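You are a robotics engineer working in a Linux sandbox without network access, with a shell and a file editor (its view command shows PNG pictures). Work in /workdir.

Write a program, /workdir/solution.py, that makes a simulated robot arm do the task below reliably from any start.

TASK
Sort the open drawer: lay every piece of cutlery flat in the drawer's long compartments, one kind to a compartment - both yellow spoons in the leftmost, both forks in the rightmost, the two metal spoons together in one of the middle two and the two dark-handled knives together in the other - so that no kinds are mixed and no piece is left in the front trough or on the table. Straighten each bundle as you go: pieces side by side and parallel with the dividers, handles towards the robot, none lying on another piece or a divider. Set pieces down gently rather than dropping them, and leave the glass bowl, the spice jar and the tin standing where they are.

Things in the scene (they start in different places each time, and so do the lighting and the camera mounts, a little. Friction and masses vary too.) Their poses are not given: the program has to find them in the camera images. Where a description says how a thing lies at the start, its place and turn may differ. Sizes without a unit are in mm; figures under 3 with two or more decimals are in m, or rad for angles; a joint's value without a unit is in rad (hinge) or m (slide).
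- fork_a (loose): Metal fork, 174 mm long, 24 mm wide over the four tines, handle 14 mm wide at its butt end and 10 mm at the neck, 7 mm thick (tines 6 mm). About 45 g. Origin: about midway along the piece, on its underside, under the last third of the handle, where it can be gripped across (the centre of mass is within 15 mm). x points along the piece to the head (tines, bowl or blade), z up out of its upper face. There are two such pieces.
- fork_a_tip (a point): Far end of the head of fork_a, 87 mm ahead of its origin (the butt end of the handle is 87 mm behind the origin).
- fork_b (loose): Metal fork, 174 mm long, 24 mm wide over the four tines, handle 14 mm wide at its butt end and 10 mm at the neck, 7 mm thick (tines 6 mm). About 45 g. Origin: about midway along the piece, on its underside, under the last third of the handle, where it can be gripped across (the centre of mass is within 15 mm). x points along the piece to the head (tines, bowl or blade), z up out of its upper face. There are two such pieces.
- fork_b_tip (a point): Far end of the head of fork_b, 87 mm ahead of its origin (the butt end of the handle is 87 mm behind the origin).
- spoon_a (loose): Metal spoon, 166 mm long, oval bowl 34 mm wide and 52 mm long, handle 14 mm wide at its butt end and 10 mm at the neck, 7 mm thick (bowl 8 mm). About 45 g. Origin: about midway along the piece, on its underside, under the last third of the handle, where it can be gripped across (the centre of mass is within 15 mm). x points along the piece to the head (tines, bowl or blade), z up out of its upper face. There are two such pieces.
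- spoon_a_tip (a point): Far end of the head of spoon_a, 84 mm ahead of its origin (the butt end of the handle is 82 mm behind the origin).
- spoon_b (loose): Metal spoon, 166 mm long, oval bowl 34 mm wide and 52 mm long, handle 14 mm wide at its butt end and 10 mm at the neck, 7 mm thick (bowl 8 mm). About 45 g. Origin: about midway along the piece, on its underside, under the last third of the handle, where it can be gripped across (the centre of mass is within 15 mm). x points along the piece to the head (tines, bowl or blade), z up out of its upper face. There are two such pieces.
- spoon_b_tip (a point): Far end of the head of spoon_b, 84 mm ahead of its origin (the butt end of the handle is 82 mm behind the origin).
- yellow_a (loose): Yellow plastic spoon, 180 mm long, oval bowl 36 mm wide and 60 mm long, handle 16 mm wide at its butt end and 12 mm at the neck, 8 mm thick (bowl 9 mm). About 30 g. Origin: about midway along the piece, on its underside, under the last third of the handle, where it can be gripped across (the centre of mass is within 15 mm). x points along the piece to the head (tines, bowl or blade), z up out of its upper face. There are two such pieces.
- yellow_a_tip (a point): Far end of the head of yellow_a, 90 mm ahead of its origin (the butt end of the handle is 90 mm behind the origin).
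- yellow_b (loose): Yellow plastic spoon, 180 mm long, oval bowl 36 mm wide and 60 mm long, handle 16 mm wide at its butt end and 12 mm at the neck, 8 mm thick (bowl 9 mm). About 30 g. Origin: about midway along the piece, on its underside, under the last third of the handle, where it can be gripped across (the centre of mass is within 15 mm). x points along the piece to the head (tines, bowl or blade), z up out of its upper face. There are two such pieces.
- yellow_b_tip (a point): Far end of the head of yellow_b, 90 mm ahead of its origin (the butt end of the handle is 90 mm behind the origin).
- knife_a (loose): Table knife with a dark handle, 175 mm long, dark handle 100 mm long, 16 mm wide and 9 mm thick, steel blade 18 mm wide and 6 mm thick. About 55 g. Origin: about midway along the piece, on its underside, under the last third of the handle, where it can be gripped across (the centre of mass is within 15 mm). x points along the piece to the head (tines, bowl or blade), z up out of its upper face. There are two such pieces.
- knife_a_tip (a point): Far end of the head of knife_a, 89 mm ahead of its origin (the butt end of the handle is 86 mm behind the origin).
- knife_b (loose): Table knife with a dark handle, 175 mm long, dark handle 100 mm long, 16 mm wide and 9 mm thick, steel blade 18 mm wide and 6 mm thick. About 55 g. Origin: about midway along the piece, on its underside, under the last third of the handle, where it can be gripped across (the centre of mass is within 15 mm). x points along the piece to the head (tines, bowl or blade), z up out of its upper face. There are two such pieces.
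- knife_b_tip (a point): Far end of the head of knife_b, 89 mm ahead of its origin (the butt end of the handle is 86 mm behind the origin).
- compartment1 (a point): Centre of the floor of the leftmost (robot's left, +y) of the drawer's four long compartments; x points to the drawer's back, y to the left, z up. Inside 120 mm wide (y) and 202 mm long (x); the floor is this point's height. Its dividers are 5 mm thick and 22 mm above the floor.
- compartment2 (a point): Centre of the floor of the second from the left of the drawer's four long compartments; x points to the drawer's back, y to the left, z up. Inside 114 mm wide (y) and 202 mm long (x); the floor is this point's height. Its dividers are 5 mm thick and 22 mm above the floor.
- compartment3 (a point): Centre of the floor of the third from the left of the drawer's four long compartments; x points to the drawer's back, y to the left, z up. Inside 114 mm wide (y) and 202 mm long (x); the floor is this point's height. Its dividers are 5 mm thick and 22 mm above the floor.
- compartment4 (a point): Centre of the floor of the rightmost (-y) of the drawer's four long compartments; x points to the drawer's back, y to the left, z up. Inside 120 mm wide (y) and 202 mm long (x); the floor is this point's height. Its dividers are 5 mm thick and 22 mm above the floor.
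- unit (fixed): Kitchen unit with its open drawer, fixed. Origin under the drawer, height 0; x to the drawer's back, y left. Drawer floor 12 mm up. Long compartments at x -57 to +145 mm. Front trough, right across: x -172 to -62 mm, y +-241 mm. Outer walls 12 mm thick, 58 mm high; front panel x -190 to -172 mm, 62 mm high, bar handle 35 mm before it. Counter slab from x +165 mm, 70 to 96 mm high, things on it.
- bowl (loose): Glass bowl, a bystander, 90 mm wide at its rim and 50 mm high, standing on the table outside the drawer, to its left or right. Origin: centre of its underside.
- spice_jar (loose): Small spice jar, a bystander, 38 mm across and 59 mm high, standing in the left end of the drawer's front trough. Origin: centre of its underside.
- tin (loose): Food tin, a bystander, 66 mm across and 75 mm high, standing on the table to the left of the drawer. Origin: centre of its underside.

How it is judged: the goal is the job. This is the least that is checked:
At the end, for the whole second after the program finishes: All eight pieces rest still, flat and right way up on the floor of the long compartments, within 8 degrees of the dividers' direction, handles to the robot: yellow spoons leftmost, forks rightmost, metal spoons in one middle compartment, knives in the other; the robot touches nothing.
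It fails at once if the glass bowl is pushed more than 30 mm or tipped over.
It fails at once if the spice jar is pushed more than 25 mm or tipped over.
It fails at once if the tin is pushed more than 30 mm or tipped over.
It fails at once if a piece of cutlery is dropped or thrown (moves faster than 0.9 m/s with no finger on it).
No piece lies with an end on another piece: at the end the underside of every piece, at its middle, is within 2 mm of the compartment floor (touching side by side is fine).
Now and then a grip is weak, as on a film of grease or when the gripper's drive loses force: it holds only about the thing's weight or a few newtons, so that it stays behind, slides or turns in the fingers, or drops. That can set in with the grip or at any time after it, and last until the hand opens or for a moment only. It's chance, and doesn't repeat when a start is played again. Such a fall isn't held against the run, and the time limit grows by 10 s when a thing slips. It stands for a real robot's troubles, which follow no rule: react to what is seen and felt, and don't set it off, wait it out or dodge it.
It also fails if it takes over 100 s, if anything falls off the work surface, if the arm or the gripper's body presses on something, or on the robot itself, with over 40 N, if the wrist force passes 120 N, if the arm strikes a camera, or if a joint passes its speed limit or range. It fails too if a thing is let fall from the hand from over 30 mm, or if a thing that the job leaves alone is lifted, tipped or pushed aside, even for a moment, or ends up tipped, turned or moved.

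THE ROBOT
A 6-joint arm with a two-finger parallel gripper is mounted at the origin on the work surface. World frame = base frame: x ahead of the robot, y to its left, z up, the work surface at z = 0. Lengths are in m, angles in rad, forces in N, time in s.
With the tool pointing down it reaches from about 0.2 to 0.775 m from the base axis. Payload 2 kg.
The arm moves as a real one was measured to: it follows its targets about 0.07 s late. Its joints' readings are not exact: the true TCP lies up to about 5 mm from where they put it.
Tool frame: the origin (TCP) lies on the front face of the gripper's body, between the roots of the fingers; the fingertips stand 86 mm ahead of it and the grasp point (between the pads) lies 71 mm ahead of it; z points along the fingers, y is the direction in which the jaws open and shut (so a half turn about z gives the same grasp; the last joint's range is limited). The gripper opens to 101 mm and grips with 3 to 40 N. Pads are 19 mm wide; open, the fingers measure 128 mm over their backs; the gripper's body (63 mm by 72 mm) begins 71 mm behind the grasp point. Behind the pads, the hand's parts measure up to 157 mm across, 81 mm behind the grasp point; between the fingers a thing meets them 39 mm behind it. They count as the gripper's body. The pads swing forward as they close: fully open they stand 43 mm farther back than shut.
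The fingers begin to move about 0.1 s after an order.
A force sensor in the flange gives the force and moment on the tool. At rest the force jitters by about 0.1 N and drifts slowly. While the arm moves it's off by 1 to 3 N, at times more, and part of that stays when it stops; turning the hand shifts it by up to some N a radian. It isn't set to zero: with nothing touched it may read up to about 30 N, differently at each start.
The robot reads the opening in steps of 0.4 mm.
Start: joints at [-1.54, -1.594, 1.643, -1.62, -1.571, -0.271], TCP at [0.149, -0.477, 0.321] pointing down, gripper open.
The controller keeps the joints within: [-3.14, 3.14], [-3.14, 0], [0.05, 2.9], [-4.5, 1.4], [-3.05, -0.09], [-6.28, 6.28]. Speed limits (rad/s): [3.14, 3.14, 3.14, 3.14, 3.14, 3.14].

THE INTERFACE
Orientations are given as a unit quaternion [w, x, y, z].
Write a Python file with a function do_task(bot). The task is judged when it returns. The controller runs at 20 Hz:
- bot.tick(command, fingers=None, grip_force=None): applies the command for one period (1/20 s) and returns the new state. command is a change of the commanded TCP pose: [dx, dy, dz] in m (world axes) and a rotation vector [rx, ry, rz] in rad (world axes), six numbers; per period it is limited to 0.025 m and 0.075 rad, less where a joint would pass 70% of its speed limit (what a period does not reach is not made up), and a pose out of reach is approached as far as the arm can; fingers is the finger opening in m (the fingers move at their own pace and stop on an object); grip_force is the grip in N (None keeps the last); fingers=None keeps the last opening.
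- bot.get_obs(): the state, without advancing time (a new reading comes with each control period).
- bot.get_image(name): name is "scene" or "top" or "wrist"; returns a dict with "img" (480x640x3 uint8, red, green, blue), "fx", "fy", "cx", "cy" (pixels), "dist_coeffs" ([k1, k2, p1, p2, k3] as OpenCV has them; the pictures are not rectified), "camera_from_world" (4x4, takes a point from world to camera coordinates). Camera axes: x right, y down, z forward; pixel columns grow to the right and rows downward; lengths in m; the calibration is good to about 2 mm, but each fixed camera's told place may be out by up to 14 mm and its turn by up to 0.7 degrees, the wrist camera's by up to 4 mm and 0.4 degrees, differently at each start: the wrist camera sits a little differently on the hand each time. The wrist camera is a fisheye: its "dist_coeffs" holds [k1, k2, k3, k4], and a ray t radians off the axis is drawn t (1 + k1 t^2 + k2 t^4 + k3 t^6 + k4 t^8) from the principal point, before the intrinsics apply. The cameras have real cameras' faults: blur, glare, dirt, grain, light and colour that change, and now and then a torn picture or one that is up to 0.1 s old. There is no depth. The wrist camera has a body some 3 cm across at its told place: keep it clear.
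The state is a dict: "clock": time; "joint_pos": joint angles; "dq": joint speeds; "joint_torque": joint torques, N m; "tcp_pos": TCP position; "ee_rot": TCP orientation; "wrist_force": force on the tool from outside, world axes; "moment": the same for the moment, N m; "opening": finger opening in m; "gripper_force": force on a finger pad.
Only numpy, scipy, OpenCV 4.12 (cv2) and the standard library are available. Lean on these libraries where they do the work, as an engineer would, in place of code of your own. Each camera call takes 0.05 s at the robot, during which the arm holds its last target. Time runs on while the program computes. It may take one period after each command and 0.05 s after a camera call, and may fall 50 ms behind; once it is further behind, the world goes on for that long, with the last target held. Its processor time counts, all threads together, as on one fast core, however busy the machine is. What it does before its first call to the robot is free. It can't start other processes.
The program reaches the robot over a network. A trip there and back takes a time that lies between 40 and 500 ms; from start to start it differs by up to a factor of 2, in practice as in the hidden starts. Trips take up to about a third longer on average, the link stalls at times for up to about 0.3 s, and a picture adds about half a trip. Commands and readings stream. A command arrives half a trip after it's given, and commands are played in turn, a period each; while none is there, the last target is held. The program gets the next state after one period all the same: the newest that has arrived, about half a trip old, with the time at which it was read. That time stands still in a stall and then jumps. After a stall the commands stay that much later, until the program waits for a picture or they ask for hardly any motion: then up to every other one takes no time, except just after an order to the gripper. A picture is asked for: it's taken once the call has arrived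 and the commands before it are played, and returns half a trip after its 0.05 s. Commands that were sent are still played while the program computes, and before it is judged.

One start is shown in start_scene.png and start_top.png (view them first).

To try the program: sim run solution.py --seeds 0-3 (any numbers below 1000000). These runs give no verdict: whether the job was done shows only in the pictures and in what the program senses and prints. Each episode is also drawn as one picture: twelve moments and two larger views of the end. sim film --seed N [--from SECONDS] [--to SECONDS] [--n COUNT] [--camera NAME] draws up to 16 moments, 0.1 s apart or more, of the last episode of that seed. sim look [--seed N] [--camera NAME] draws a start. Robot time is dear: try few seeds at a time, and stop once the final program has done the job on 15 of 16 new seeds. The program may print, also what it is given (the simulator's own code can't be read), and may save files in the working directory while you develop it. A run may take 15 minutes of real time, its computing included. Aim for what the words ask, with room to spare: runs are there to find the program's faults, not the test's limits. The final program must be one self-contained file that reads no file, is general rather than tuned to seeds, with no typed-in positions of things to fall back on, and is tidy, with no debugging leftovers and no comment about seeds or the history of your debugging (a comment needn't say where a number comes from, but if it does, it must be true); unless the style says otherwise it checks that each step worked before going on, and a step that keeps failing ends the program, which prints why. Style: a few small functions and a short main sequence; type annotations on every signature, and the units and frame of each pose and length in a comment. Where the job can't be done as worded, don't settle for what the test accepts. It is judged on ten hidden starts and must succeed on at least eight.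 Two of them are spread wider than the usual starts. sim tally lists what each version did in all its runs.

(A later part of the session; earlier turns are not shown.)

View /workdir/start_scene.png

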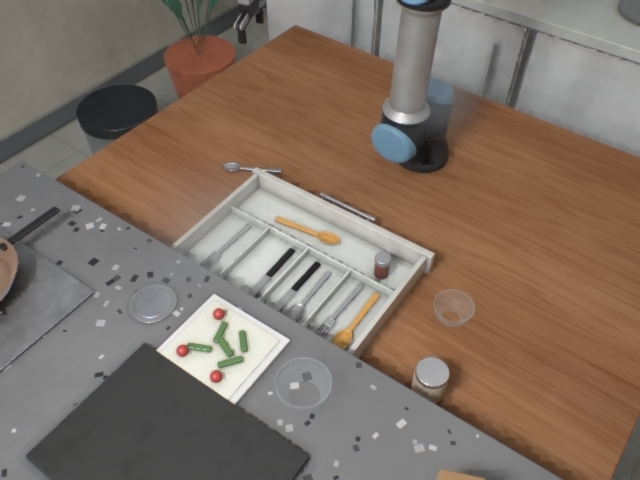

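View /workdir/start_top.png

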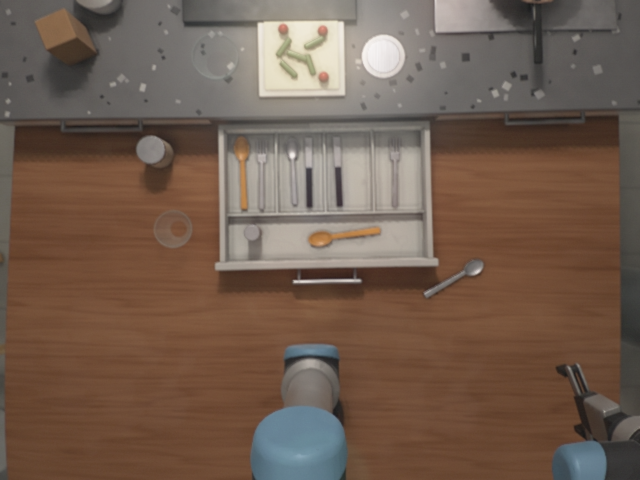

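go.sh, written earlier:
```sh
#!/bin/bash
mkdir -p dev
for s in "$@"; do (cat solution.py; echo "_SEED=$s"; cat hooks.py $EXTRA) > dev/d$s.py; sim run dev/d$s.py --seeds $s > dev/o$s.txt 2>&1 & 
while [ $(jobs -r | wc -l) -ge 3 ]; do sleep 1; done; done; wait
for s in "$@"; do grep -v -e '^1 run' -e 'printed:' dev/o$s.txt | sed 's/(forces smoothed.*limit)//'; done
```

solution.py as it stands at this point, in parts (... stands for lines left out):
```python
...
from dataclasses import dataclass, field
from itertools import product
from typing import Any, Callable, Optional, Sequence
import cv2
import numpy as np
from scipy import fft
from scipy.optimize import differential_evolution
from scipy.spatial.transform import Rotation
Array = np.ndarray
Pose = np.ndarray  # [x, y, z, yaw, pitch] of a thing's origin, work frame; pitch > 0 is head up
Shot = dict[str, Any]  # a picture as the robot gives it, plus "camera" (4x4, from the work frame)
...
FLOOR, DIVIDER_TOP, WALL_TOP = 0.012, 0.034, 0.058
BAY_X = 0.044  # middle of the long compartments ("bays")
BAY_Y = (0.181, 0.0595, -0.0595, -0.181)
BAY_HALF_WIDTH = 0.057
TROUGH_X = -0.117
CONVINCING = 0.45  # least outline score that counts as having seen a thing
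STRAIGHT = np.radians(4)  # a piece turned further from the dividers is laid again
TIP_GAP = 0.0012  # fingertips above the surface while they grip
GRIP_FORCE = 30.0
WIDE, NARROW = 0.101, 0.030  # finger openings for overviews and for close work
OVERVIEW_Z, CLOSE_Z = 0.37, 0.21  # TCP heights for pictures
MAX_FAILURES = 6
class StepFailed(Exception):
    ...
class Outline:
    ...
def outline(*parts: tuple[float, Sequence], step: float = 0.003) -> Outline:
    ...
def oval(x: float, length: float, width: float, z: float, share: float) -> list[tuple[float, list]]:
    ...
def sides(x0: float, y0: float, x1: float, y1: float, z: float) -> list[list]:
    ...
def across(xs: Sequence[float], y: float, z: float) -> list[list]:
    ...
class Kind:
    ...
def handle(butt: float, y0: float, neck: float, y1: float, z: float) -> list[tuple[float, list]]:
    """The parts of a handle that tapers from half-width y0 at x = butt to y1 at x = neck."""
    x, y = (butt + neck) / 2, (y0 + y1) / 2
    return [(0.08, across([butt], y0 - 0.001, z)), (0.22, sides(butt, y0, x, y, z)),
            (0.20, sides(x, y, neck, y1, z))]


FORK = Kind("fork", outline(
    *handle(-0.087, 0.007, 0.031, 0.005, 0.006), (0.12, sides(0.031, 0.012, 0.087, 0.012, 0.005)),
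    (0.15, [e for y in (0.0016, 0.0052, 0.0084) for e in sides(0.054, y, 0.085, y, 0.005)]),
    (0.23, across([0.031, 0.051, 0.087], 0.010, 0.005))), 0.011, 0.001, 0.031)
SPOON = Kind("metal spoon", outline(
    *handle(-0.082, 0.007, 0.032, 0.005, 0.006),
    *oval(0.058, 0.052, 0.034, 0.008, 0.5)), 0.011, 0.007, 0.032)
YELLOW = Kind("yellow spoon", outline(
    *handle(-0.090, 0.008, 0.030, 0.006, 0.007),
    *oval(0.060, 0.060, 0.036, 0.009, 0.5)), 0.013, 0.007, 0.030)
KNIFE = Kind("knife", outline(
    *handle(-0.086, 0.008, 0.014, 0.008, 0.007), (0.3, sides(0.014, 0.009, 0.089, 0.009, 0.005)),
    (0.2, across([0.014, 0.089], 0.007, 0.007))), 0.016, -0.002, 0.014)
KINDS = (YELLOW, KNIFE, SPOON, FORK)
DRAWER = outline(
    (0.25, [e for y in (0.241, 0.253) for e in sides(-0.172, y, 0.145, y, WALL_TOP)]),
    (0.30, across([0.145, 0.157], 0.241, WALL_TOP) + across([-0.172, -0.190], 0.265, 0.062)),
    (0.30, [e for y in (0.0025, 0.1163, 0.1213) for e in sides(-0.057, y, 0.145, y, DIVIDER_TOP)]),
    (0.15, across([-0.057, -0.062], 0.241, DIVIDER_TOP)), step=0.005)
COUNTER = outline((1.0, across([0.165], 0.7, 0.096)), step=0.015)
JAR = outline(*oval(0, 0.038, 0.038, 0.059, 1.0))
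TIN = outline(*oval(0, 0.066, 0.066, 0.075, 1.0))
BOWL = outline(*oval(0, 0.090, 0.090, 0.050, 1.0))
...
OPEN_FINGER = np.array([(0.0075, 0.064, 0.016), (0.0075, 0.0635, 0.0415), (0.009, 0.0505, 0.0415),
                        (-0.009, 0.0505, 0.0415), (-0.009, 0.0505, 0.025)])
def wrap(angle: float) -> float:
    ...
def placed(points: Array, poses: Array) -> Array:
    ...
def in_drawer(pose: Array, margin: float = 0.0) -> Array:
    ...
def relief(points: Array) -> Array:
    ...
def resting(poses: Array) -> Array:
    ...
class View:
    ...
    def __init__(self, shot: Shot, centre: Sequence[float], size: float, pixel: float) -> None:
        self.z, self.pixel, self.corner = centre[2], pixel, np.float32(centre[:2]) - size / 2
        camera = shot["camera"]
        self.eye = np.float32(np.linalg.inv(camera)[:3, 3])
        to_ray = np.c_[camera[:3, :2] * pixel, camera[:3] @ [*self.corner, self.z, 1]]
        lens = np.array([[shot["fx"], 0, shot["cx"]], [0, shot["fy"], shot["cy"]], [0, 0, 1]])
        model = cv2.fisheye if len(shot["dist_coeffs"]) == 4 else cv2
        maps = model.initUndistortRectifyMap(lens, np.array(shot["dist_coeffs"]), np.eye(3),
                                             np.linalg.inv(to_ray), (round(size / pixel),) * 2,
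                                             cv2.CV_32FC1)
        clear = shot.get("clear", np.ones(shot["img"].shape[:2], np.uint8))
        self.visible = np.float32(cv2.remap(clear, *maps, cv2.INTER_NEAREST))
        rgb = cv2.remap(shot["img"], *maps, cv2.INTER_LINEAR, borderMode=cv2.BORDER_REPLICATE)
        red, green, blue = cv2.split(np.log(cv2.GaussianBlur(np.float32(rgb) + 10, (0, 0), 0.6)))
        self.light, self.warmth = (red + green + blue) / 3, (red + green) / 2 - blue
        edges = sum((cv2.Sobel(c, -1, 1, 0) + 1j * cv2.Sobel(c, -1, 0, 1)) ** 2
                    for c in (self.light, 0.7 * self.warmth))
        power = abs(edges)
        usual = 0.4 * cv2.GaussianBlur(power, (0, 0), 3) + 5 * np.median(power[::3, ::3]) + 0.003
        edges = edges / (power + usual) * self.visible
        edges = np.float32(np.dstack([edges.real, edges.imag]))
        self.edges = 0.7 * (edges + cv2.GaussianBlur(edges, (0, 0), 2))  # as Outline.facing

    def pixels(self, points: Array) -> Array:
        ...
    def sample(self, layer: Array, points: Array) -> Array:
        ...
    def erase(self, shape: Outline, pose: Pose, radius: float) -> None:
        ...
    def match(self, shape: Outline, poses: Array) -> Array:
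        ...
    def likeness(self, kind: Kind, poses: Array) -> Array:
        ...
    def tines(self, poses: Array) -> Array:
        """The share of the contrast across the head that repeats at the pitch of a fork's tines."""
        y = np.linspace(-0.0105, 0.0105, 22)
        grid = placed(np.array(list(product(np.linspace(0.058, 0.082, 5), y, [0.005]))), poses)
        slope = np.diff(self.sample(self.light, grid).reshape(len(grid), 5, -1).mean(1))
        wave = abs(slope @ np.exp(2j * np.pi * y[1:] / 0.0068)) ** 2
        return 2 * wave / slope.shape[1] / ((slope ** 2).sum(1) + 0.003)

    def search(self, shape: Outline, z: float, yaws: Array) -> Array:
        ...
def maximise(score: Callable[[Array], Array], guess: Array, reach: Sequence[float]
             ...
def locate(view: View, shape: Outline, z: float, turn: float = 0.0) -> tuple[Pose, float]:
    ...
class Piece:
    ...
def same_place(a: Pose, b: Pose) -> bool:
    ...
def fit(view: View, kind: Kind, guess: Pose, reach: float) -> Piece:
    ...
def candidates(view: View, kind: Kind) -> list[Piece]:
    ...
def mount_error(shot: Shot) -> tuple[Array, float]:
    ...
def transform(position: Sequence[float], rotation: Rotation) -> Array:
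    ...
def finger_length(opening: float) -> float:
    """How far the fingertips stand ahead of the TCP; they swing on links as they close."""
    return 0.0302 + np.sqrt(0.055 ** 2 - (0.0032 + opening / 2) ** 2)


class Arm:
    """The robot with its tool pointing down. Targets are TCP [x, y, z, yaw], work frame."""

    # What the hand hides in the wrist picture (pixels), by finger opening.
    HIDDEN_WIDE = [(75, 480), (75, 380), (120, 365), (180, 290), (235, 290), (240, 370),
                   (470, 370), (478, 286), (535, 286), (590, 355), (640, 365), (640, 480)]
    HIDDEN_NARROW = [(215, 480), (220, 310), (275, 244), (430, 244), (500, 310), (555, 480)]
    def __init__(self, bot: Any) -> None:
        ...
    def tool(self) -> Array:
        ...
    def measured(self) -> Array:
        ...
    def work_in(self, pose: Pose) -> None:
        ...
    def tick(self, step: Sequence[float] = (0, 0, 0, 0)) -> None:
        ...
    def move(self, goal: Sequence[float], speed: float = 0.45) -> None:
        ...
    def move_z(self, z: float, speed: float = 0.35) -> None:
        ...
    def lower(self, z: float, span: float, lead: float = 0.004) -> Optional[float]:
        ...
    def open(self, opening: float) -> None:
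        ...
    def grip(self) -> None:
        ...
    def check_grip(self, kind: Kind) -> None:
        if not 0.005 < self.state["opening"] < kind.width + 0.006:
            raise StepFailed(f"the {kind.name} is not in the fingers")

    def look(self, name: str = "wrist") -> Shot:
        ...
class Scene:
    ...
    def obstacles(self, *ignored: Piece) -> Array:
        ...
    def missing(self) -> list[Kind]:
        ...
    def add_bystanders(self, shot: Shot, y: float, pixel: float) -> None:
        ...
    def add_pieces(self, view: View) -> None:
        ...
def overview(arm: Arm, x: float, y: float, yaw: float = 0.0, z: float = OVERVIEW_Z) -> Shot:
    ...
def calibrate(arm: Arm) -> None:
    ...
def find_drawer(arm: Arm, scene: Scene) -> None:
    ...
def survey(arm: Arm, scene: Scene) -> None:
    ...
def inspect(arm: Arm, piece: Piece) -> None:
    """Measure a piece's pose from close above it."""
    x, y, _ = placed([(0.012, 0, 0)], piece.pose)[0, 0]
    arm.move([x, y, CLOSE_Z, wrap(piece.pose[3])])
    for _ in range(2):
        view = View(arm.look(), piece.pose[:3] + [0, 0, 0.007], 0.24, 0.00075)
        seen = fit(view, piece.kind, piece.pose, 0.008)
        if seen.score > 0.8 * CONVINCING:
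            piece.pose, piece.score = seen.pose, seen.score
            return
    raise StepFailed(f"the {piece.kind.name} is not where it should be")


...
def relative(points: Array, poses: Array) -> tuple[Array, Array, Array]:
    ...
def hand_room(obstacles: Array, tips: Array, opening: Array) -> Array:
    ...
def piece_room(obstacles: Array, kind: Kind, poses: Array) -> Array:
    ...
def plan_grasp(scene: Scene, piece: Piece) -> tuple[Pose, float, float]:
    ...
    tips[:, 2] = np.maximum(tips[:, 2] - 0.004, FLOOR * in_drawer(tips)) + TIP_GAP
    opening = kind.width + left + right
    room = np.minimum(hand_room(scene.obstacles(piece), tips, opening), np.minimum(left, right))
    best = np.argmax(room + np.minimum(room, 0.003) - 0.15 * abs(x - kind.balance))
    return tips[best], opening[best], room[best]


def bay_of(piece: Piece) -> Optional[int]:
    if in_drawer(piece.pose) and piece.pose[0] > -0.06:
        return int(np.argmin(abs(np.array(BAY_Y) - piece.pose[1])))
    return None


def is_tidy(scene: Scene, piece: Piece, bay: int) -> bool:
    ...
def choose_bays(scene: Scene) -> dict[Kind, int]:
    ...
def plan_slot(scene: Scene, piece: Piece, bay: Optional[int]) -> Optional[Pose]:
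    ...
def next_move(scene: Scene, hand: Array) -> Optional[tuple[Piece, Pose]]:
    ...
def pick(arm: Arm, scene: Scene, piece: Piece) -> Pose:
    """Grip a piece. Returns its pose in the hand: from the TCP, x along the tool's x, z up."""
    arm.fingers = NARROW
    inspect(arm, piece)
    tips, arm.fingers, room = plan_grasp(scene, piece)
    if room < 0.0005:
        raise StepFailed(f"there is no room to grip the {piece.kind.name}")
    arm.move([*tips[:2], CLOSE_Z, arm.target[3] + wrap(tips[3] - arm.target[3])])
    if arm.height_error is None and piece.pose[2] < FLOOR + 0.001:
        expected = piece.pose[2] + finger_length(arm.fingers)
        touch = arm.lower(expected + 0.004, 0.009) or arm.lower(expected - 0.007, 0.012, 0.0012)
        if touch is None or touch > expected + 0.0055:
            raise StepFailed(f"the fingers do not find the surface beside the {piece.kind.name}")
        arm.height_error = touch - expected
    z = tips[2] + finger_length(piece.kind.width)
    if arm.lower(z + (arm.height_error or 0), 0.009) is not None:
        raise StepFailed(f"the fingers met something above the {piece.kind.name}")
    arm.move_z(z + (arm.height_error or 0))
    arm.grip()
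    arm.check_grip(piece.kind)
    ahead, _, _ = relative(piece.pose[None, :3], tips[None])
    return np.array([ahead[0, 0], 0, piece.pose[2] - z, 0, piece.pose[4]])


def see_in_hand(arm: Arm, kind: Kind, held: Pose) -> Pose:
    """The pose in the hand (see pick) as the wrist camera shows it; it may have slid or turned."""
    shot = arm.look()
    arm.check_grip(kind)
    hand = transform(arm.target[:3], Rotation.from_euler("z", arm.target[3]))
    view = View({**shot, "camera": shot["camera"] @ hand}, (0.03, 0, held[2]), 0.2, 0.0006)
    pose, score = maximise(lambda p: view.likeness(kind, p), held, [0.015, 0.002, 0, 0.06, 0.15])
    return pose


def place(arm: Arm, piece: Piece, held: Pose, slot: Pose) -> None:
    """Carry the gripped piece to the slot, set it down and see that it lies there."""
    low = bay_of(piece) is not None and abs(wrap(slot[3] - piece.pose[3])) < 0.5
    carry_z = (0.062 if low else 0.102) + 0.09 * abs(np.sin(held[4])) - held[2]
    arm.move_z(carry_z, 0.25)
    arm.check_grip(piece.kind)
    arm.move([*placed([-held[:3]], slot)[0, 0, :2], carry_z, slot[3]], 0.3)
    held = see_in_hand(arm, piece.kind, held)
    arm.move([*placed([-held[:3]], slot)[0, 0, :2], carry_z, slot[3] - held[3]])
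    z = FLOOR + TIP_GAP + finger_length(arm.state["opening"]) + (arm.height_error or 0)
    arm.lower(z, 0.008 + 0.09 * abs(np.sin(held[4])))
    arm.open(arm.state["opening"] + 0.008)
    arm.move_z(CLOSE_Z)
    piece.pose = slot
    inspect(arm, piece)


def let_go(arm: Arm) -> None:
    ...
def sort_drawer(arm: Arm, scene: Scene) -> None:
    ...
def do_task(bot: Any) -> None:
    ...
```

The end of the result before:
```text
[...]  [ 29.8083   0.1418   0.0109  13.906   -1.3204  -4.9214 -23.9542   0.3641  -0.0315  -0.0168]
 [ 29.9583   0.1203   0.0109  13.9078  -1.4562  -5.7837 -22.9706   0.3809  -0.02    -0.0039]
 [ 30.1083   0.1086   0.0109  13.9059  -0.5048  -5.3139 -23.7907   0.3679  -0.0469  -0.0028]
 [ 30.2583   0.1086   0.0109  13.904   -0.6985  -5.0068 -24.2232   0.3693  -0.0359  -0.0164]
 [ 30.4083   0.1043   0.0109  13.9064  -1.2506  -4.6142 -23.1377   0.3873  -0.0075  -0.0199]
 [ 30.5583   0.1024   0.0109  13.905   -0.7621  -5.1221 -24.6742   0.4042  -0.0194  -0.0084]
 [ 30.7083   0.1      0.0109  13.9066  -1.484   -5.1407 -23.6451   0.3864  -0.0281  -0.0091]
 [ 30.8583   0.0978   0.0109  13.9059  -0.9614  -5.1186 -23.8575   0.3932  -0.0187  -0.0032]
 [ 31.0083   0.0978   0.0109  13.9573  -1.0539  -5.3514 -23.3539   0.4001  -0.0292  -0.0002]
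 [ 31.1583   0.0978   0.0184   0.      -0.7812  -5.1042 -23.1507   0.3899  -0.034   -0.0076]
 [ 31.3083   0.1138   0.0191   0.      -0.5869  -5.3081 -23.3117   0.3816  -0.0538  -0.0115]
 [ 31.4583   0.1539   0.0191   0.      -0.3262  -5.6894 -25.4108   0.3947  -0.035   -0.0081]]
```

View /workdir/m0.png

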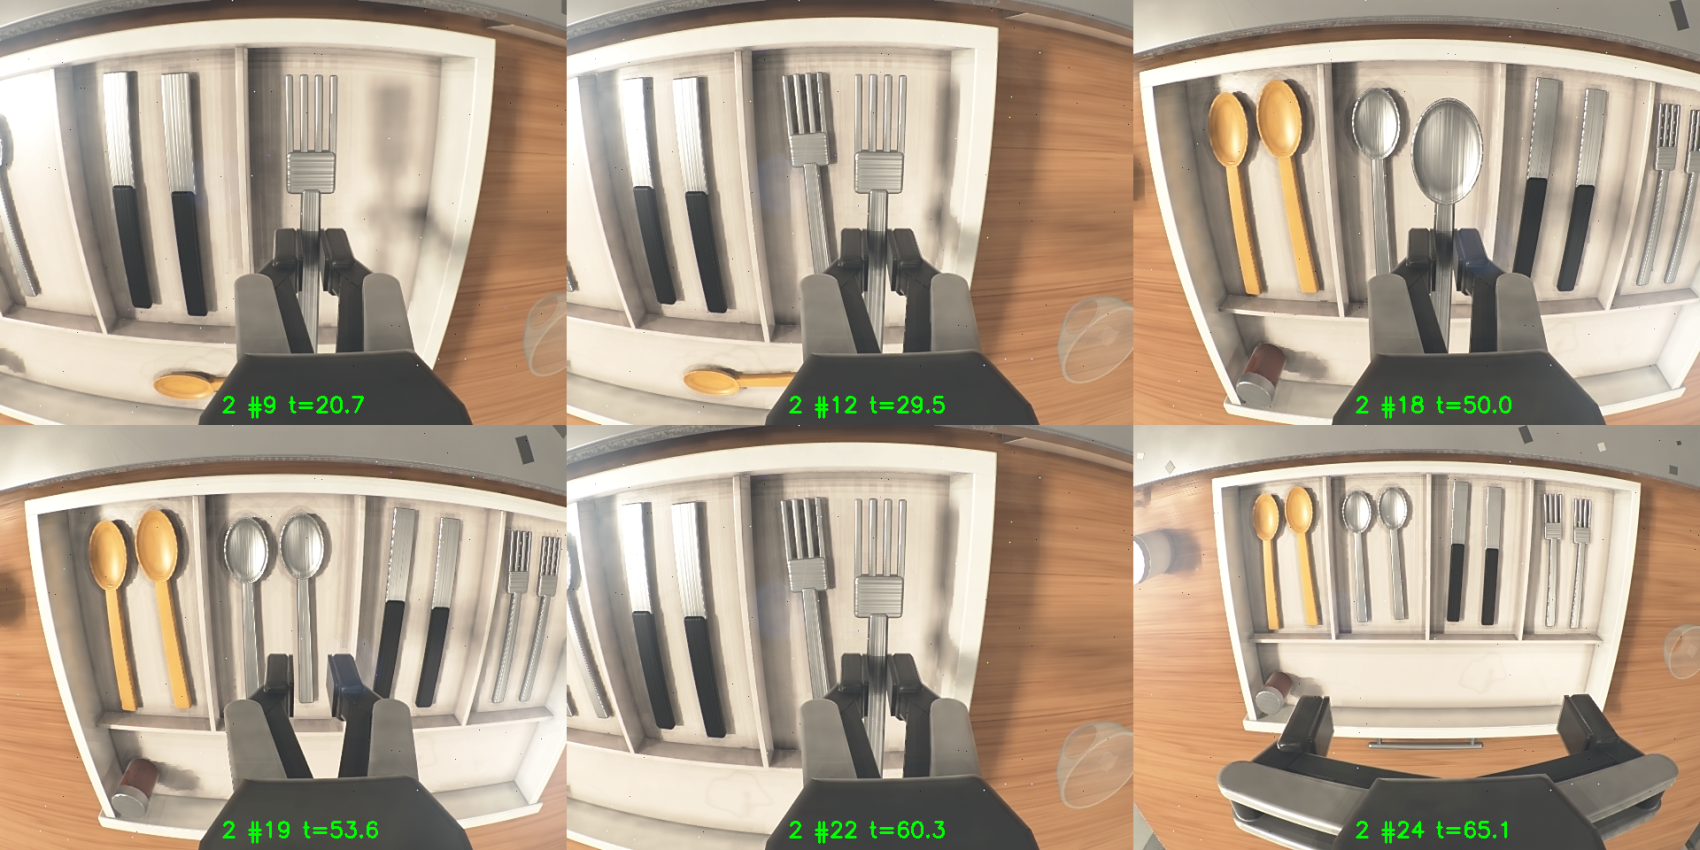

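```bash
cd /workdir; cat > t3.py <<'E'
from solution import *
import pickle
np.set_printoptions(precision=2,suppress=True,linewidth=160)
out=[]
for s,i,k in ((2,9,FORK),(2,18,SPOON),(2,15,YELLOW),(1,10,FORK)):
    sh=pickle.load(open(f'data/r{s}.pkl','rb'))['shots'][i]; t=sh['target']
    hand = transform(t[:3], Rotation.from_euler("z", t[3])); held=np.array([-k.balance,0,-.0857,0,0])
    v = View({**sh, "camera": sh["camera"] @ hand}, (0.03, 0, held[2]), 0.2, 0.0006)
    p,sc=maximise(lambda p: v.likeness(k, p), held, [0.015, 0.002, 0, 0.06, 0.15]); print(p*1e3,sc,v.likeness(k,held))
    p2,sc=maximise(lambda p: v.likeness(k, p), held, [0.015, 0.002, 0, 0.0, 0.0]); print(p2*1e3,sc)
    a=cv2.normalize(v.light,None,0,255,cv2.NORM_MINMAX); b=np.linalg.norm(v.edges,axis=2)*250; row=[]
    for m in(a,b):
        m=cv2.cvtColor(cv2.resize(m.clip(0,255).astype(np.uint8),None,fx=4,fy=4),8)
        for q,c in((held,(0,255,0)),(p,(0,0,255))):
            for u in v.pixels(placed(k.shape.points,q)[0]): cv2.circle(m,((u+.5)*4).astype(int),2,c,-1)
        row.append(m[500:830,400:1200])
    out.append(np.hstack(row))
cv2.imwrite('m0.png',np.vstack(out))
E
python3 t3.py
```

View /workdir/m0.png

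```text
[ -0.63   1.9  -85.7  -58.03  -2.02] 0.5028570048330115 [0.25]
[ -0.43   1.73 -85.7    0.     0.  ] 0.37767661889714693
[  -9.47    1.84  -85.7   -52.93 -148.71] 0.46555164897653256 [0.35]
[ -7.63  -0.22 -85.7    0.     0.  ] 0.3652248808421049
[  -9.13    1.99  -85.7   -53.17 -141.08] 0.5209458680672822 [0.45]
[ -7.28  -0.13 -85.7    0.     0.  ] 0.45717188490474137
[  2.52   0.26 -85.7  -59.54 149.22] 0.41852877712699277 [0.18]
[  0.71   0.17 -85.7    0.     0.  ] 0.21756355279153772
```

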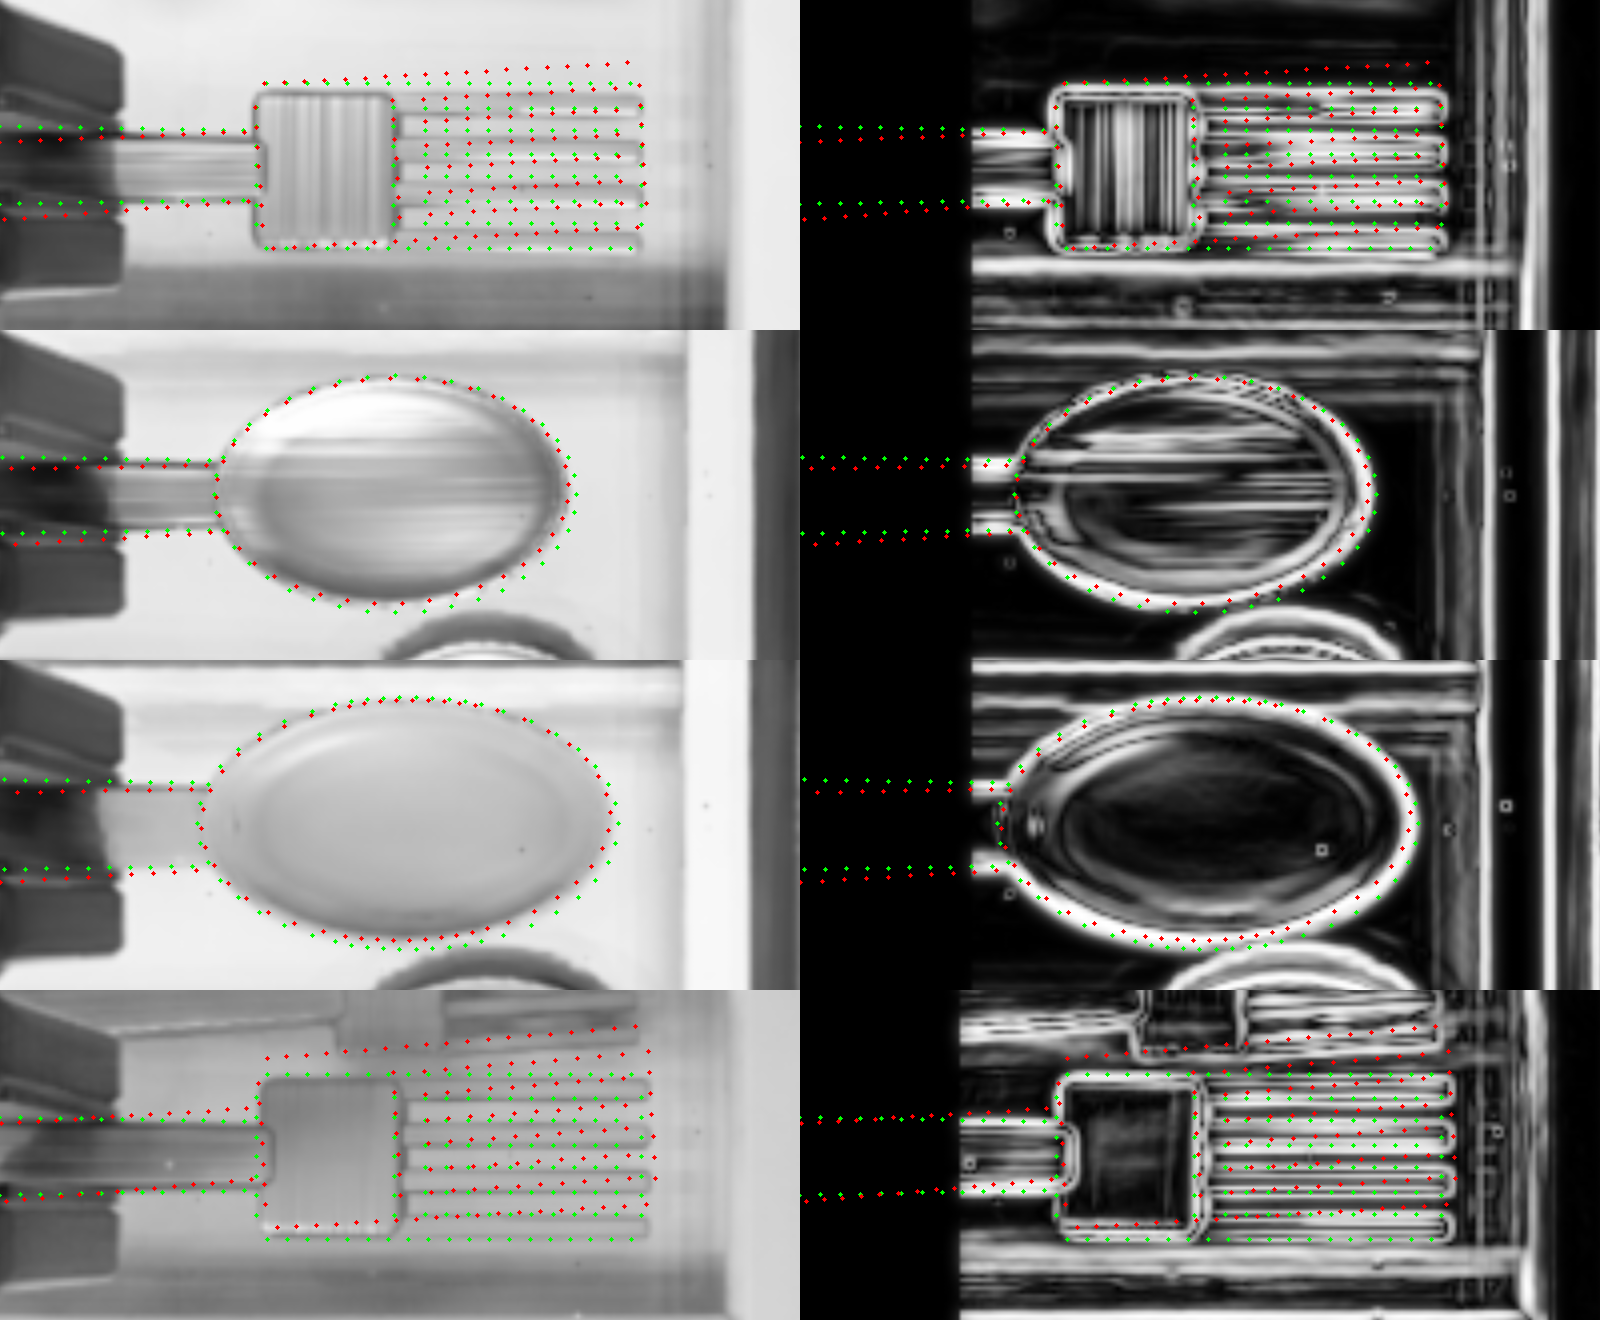

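```bash
cd /workdir; cat > ed.py <<'E'
s=open('solution.py').read()
def rep(a,b):
    global s
    assert a in s, a
    s=s.replace(a,b)
def block(a,b,new):
    global s
    i=s.index(a); j=s.index(b,i); s=s[:i]+new+s[j:]
def save(): open('solution.py','w').write(s)
E
python3 - <<'E'
from ed import *
rep("sides(0.031, 0.012, 0.087, 0.012, 0.005)","sides(0.031, 0.0116, 0.087, 0.0116, 0.005)")
rep("(0.0016, 0.0052, 0.0084)","(0.0018, 0.005, 0.0085)")
rep("oval(0.058, 0.052, 0.034,","oval(0.058, 0.051, 0.033,"); rep("oval(0.060, 0.060, 0.036,","oval(0.060, 0.059, 0.035,")
rep("""        rgb = cv2.remap(shot["img"], *maps,""","""        shrink = pixel * shot["fx"] / np.linalg.norm(self.eye - centre)
        rgb = cv2.GaussianBlur(shot["img"], (0, 0), 0.5 * np.sqrt(max(shrink ** 2 - 1, 0.1)))
        rgb = cv2.remap(rgb, *maps,""")
rep("        wave = abs(slope @ np.exp(2j * np.pi * y[1:] / 0.0068)) ** 2\n","        wave = (abs(slope @ np.exp(2j * np.pi * y[1:, None] / [0.0068, 0.0034])) ** 2).sum(1)\n")
rep("HIDDEN_NARROW = [(215, 480), (220, 310), (275, 244), (430, 244), (500, 310), (555, 480)]","""HIDDEN_NARROW = [(215, 480), (220, 310), (275, 246), (328, 246), (328, 345), (374, 345),
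                     (374, 246), (430, 246), (500, 310), (555, 480)]""")
rep("placed([(0.012, 0, 0)], piece.pose)","placed([(-0.02, 0.009, 0)], piece.pose)")
rep("0.24, 0.00075)","0.24, 0.001)")
rep("    x, y, _ = placed([(-0.02","    arm.fingers = NARROW\n    x, y, _ = placed([(-0.02")
rep("    arm.fingers = NARROW\n    inspect(arm, piece)\n","    inspect(arm, piece)\n    if plan_grasp(scene, piece)[2] < 0.001:\n        slide_clear(arm, scene, piece)\n")
block("    view = View({**shot, \"camera\": shot[\"camera\"] @ hand}","def place(",'''    view = View({**shot, "camera": shot["camera"] @ hand}, (0.03, 0, held[2]), 0.2, 0.001)
    (still, still_score), (moved, moved_score) = (
        maximise(lambda p: view.likeness(kind, p), held, reach)
        for reach in ([0.004, 0.001, 0, 0, 0], [0.04, 0.001, 0.004, 0, 0.9]))
    return moved if still_score < 0.75 * moved_score else still


''')
rep("""    arm.move([*placed([-held[:3]], slot)[0, 0, :2], carry_z, slot[3] - held[3]])""","""    arm.move([*placed([-held[:3]], slot)[0, 0, :2], carry_z, slot[3]])""")
rep("def pick(",'''def slide_clear(arm: Arm, scene: Scene, piece: Piece) -> None:
    """Press on a piece with the shut fingertips and draw it aside to where it can be gripped."""
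    tips, shift = plan_slide(scene, piece)
    arm.fingers = 0.0
    arm.move([*tips[:2], CLOSE_Z, tips[3]])
    touch = arm.lower(tips[2] + finger_length(0) - 0.006, 0.012, 0.001)
    if touch is None:
        raise StepFailed(f"the fingertips missed the {piece.kind.name}")
    arm.move_z(touch - 0.0005)
    arm.move(arm.target + [*shift, 0, 0], 0.04)
    arm.move_z(CLOSE_Z)
    piece.pose = piece.pose + [*shift, 0, 0, 0]
    inspect(arm, piece)


def pick(''')
rep("def bay_of(",'''def plan_slide(scene: Scene, piece: Piece) -> tuple[Pose, Array]:
    """The pose for fingertips pressing on a hemmed-in piece, and the (x, y) shift that frees it."""
    aside = np.array([-np.sin(piece.pose[3]), np.cos(piece.pose[3]), 0, 0, 0])
    obstacles, options = scene.obstacles(piece), []
    tight = min(piece_room(obstacles, piece.kind, piece.pose[None])[0], 0) - 0.001
    for side in (1, -1):
        for shift in side * np.arange(0.003, 0.04, 0.003):
            there = Piece(piece.kind, piece.pose + shift * aside, 0)
            if piece_room(obstacles, piece.kind, there.pose[None])[0] < tight:
                break
            options.append((min(plan_grasp(scene, there)[2], 0.006) - 0.01 * abs(shift), shift))
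    room, shift = max(options, default=(0, 0))
    spots = [(x, y, 0.008) for x in (0, -0.01, 0.01, -0.02) for y in np.arange(-0.01, 0.011, 0.002)]
    tips = np.array([(*spot, wrap(2 * piece.pose[3] + np.pi) / 2, 0)
                     for spot in placed(spots, piece.pose)[0]])
    gaps = hand_room(obstacles[obstacles[:, 2] > piece.pose[2] + 0.01], tips, np.zeros(1))
    best = np.argmax(np.minimum(gaps, 0.004) - np.abs(spots) @ [0.05, 0.2, 0])
    if min(room, gaps[best]) < 0.0005:
        raise StepFailed(f"the {piece.kind.name} is hemmed in")
    return tips[best], shift * aside[:2]


def bay_of(''')
rep("""        if not 0.005 < self.state["opening"] < kind.width + 0.006:""","""        if self.state["opening"] < 0.003:""")
save()
E
cat > log.sh <<'E'
for s in "$@"; do echo "== $s"; grep -v -e grasp data/r$s.txt | sed 's/ 12.0 y/ y/g; s/ p0.0//g'; done
E
time ./go.sh 0 16 26; bash log.sh 0 16 26
```

```text
seed 0: ran (60.25 s, 3.87 s of it while the program computed)
  peaks : {'wrist_N': 27.84, 'joint_speed': 0.57}
    The drawer is sorted.
seed 0 drawn, picture: /workdir/pics/film_15_0.png
seed 16: ran (62.38 s, 4.67 s of it while the program computed)
  peaks : {'wrist_N': 16.08, 'joint_speed': 0.58}
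    The drawer is sorted.
seed 16 drawn, picture: /workdir/pics/film_16_16.png
seed 26: ran (53.54 s, 4.86 s of it while the program computed)
  peaks : {'wrist_N': 19.2, 'joint_speed': 0.59}
    At 12 s: the metal spoon is not in the fingers.
    The drawer is sorted.
seed 26 drawn, picture: /workdir/pics/film_17_26.png
== 0
9.3 survey y(-114.7 -11.9 y88.7)0.84 y(43.7 204.6 y-3.0)0.59 k(46.0 -36.0 y-0.2)0.77 k(44.1 35.6 y3.0)0.74 m(46.7 78.9 y-2.8)0.57 f(46.1 -166.6 y7.9)0.62 f(36.8 152.5 y0.7)0.49 m(-55.1 -419.1 0.0 y140.7)0.79 {'jar': (0.69, [-125.0, 212.0]), 'tin': (0.92, [67.0, 374.0]), 'bowl': (0.91, [-126.0, 389.0])}
10.9   inspect fork (47.1 -167.1 y8.2) 0.66 #6
13.9 contact 7.1 above goal
14.6   picked (-1.0 0.0 -85.7 y0.0) op 9.9 F 27.5 herr 0.1
15.7   inhand (0.1 -0.0 -85.7 y0.0) 0.54 op 9.9 F 27.0 #7
18.6   inspect fork (42.9 -152.5 y-0.5) 0.66 #8
18.6 placed; slot (44.0 -154.0 y0.0)
19.8   inspect knife (44.9 35.5 y3.0) 0.74 #9
22.0   picked (2.0 0.0 -85.2 y0.0) op 14.1 F 27.6 herr 0.1
23.5   inhand (2.0 -0.3 -85.2 y0.0) 0.48 op 14.1 F 27.2 #10
25.0 contact 4.6 above goal
26.6   inspect knife (44.0 -75.3 y0.5) 0.77 #11
26.6 placed; slot (44.0 -76.5 y0.0)
27.9   inspect fork (37.9 149.7 y0.1) 0.61 #12
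30.6   picked (-1.0 0.0 -85.7 y0.0) op 9.9 F 27.8 herr 0.1
32.9   inhand (-1.8 -0.2 -85.7 y0.0) 0.41 op 9.9 F 27.3 #13
35.6   inspect fork (44.7 -186.4 y0.3) 0.54 #14
35.6 placed; slot (44.0 -188.0 y0.0)
37.5   inspect yellow spoon (-115.6 -14.5 y87.8) 0.90 #15
39.8   picked (-7.0 0.0 -85.5 y0.0) op 12.4 F 26.0 herr 0.1
42.2   inhand (-4.8 0.7 -85.5 y0.0) 0.52 op 10.9 F 31.0 #16
43.6 contact 5.0 above goal
45.4   inspect yellow spoon (42.3 159.5 y0.1) 0.83 #17
45.4 placed; slot (44.0 160.0 y0.0)
48.1   inspect metal spoon (-53.6 -421.9 0.0 y140.8) 0.80 #18
50.4   picked (-7.0 0.0 -85.7 y0.0) op 9.9 F 27.5 herr 0.1
53.7   inhand (-7.4 -1.0 -85.7 y0.0) 0.36 op 9.9 F 27.0 #19
56.6   inspect metal spoon (43.5 38.4 y-0.7) 0.54 #20
56.6 placed; slot (44.0 36.5 y0.0)
57.7 survey y(43.6 204.5 y-3.1)0.78 y(41.5 157.2 y2.3)0.72 k(42.4 -74.8 y0.4)0.76 k(47.0 -36.0 y-0.2)0.74 m(43.2 38.7 y-0.8)0.58 m(46.6 78.8 y-2.8)0.54 f(42.9 -185.5 y-0.3)0.63 f(42.0 -151.8 y-0.9)0.57 {'jar': (0.69, [-125.0, 212.0]), 'tin': (0.92, [67.0, 374.0]), 'bowl': (0.91, [-126.0, 389.0])}
== 16
11.2 survey y(39.4 203.8 y1.2)0.86 y(-116.0 -24.1 y94.7)0.86 k(40.0 36.8 y0.6)0.83 k(45.0 -37.2 y-0.0)0.80 m(39.9 84.8 y2.7)0.68 f(47.1 153.9 y-0.9)0.75 m(-190.3 355.0 0.0 y-41.5)0.79 f(35.9 -183.4 y162.0)0.66 {'bowl': (0.84, [-124.0, -380.0]), 'jar': (0.53, [-121.0, 210.0]), 'tin': (0.76, [29.0, 419.0])}
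14.3   inspect fork (39.0 -179.0 y162.4) 0.67 #7
17.1 contact 7.1 above goal
17.8   picked (-1.0 0.0 -85.7 y0.0) op 9.9 F 27.5 herr 0.1
21.1   inhand (0.1 1.0 -85.7 y0.0) 0.46 op 9.9 F 27.0 #8
24.0   inspect fork (42.4 -152.4 y0.2) 0.61 #9
24.0 placed; slot (44.0 -154.0 y0.0)
25.2   inspect knife (40.1 38.0 y0.9) 0.73 #10
27.4   picked (2.0 0.0 -85.2 y0.0) op 14.1 F 27.6 herr 0.1
28.9   inhand (2.9 -0.9 -85.2 y0.0) 0.53 op 14.1 F 27.1 #11
31.5   inspect knife (43.0 -76.1 y0.4) 0.76 #12
31.5 placed; slot (44.0 -77.5 y0.0)
32.7   inspect fork (47.0 157.5 y-0.6) 0.67 #13
34.9   picked (-1.0 0.0 -85.7 y0.0) op 9.9 F 27.6 herr 0.1
37.2   inhand (0.1 0.2 -85.7 y0.0) 0.49 op 9.9 F 27.1 #14
40.1   inspect fork (42.7 -186.1 y-0.3) 0.66 #15
40.1 placed; slot (44.0 -188.0 y0.0)
42.0   inspect yellow spoon (-114.3 -23.6 y94.8) 0.88 #16
44.2   picked (-7.0 0.0 -85.5 y0.0) op 12.4 F 26.0 herr 0.1
46.8   inhand (-6.7 -0.6 -85.5 y0.0) 0.53 op 12.0 F 26.2 #17
49.7   inspect yellow spoon (43.2 163.7 y0.2) 0.80 #18
49.7 placed; slot (44.0 164.0 y0.0)
51.1   inspect metal spoon (-189.6 355.3 0.0 y-41.6) 0.78 #19
53.3   picked (-7.0 0.0 -85.7 y0.0) op 9.9 F 26.5 herr 0.1
56.0   inhand (-7.4 -1.0 -85.7 y0.0) 0.39 op 9.9 F 26.0 #20
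58.9   inspect metal spoon (44.2 50.8 y-1.3) 0.59 #21
58.9 placed; slot (44.0 48.5 y0.0)
60.0 survey y(43.3 162.3 y0.7)0.85 y(39.3 203.8 y1.2)0.82 k(45.0 -37.4 y0.1)0.81 k(41.0 -78.7 y-1.0)0.80 m(43.3 49.5 y-1.2)0.70 m(39.5 85.9 y1.7)0.68 f(39.9 -157.9 y0.9)0.50 f(40.8 -191.4 y0.5)0.49 {'bowl': (0.84, [-124.0, -380.0]), 'jar': (0.53, [-121.0, 210.0]), 'tin': (0.76, [29.0, 419.0])}
== 26
6.1 survey y(44.9 198.6 y-1.2)0.90 y(-116.1 -83.5 y87.9)0.85 k(48.0 81.9 y1.9)0.78 k(47.1 34.2 y-1.0)0.75 m(44.6 -34.6 y-0.9)0.61 f(40.2 159.1 y2.1)0.74 f(46.5 -177.5 y-11.7)0.66 m(14.9 334.7 0.0 y-24.0)0.79 {'bowl': (0.95, [-113.0, -397.0]), 'tin': (0.88, [64.0, 407.0])}
7.5   inspect metal spoon (15.8 335.4 0.0 y-24.2) 0.79 #5
10.2 contact 7.2 above goal
10.8   picked (-7.0 0.0 -85.7 y0.0) op 9.9 F 27.6 herr 0.2
11.5 FAIL the metal spoon is not in the fingers -0.0
16.1 survey y(44.9 198.5 y-1.1)0.90 y(-116.1 -83.6 y87.8)0.85 k(47.9 81.9 y2.0)0.79 k(47.1 34.1 y-0.9)0.74 m(44.7 -34.7 y-0.9)0.60 f(40.1 159.0 y2.1)0.73 f(46.6 -177.5 y-11.7)0.68 m(14.5 333.9 0.0 y-24.2)0.78 {'bowl': (0.95, [-113.0, -397.0]), 'tin': (0.88, [64.0, 407.0])}
17.5   inspect metal spoon (15.4 334.9 0.0 y-23.9) 0.78 #8
19.7   picked (-7.0 0.0 -85.7 y0.0) op 9.9 F 27.6 herr 0.2
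22.4   inhand (-6.5 -1.0 -85.7 y0.0) 0.49 op 9.9 F 27.2 #9
25.2   inspect metal spoon (43.2 -72.9 y-0.9) 0.53 #10
25.2 placed; slot (44.0 -74.5 y0.0)
26.2   inspect fork (48.4 -177.0 y-11.9) 0.61 #11
28.4   picked (-1.0 0.0 -85.7 y0.0) op 9.9 F 27.6 herr 0.2
29.5   inhand (1.1 0.4 -85.7 y0.0) 0.50 op 9.9 F 27.1 #12
32.3   inspect fork (41.9 -155.5 y0.1) 0.66 #13
32.3 placed; slot (44.0 -154.0 y0.0)
33.7   inspect fork (38.9 159.3 y1.3) 0.56 #14
35.8   picked (-1.0 0.0 -85.7 y0.0) op 9.9 F 27.6 herr 0.2
38.1   inhand (0.2 0.4 -85.7 y0.0) 0.47 op 9.2 F 32.3 #15
40.6   inspect fork (43.8 -193.0 y0.3) 0.62 #16
40.6 placed; slot (44.0 -191.0 y0.0)
42.4   inspect yellow spoon (-113.8 -84.5 y87.9) 0.80 #17
44.5   picked (-7.0 0.0 -85.5 y0.0) op 12.4 F 26.1 herr 0.2
47.0   inhand (-6.3 -0.2 -85.5 y0.0) 0.57 op 12.0 F 26.2 #18
49.9   inspect yellow spoon (43.3 155.6 y0.3) 0.76 #19
49.9 placed; slot (44.0 156.0 y0.0)
51.1 survey y(44.9 198.5 y-1.1)0.90 y(44.0 156.1 y-0.2)0.88 k(47.8 81.9 y2.0)0.78 k(47.1 34.1 y-1.0)0.74 m(41.6 -75.5 y-2.7)0.61 m(44.6 -34.8 y-1.0)0.60 f(40.7 -155.3 y0.5)0.69 f(41.7 -193.1 y0.2)0.67 {'bowl': (0.95, [-113.0, -397.0]), 'tin': (0.88, [64.0, 407.0])}

real	1m3.696s
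user	0m0.408s
sys	0m0.184s
```

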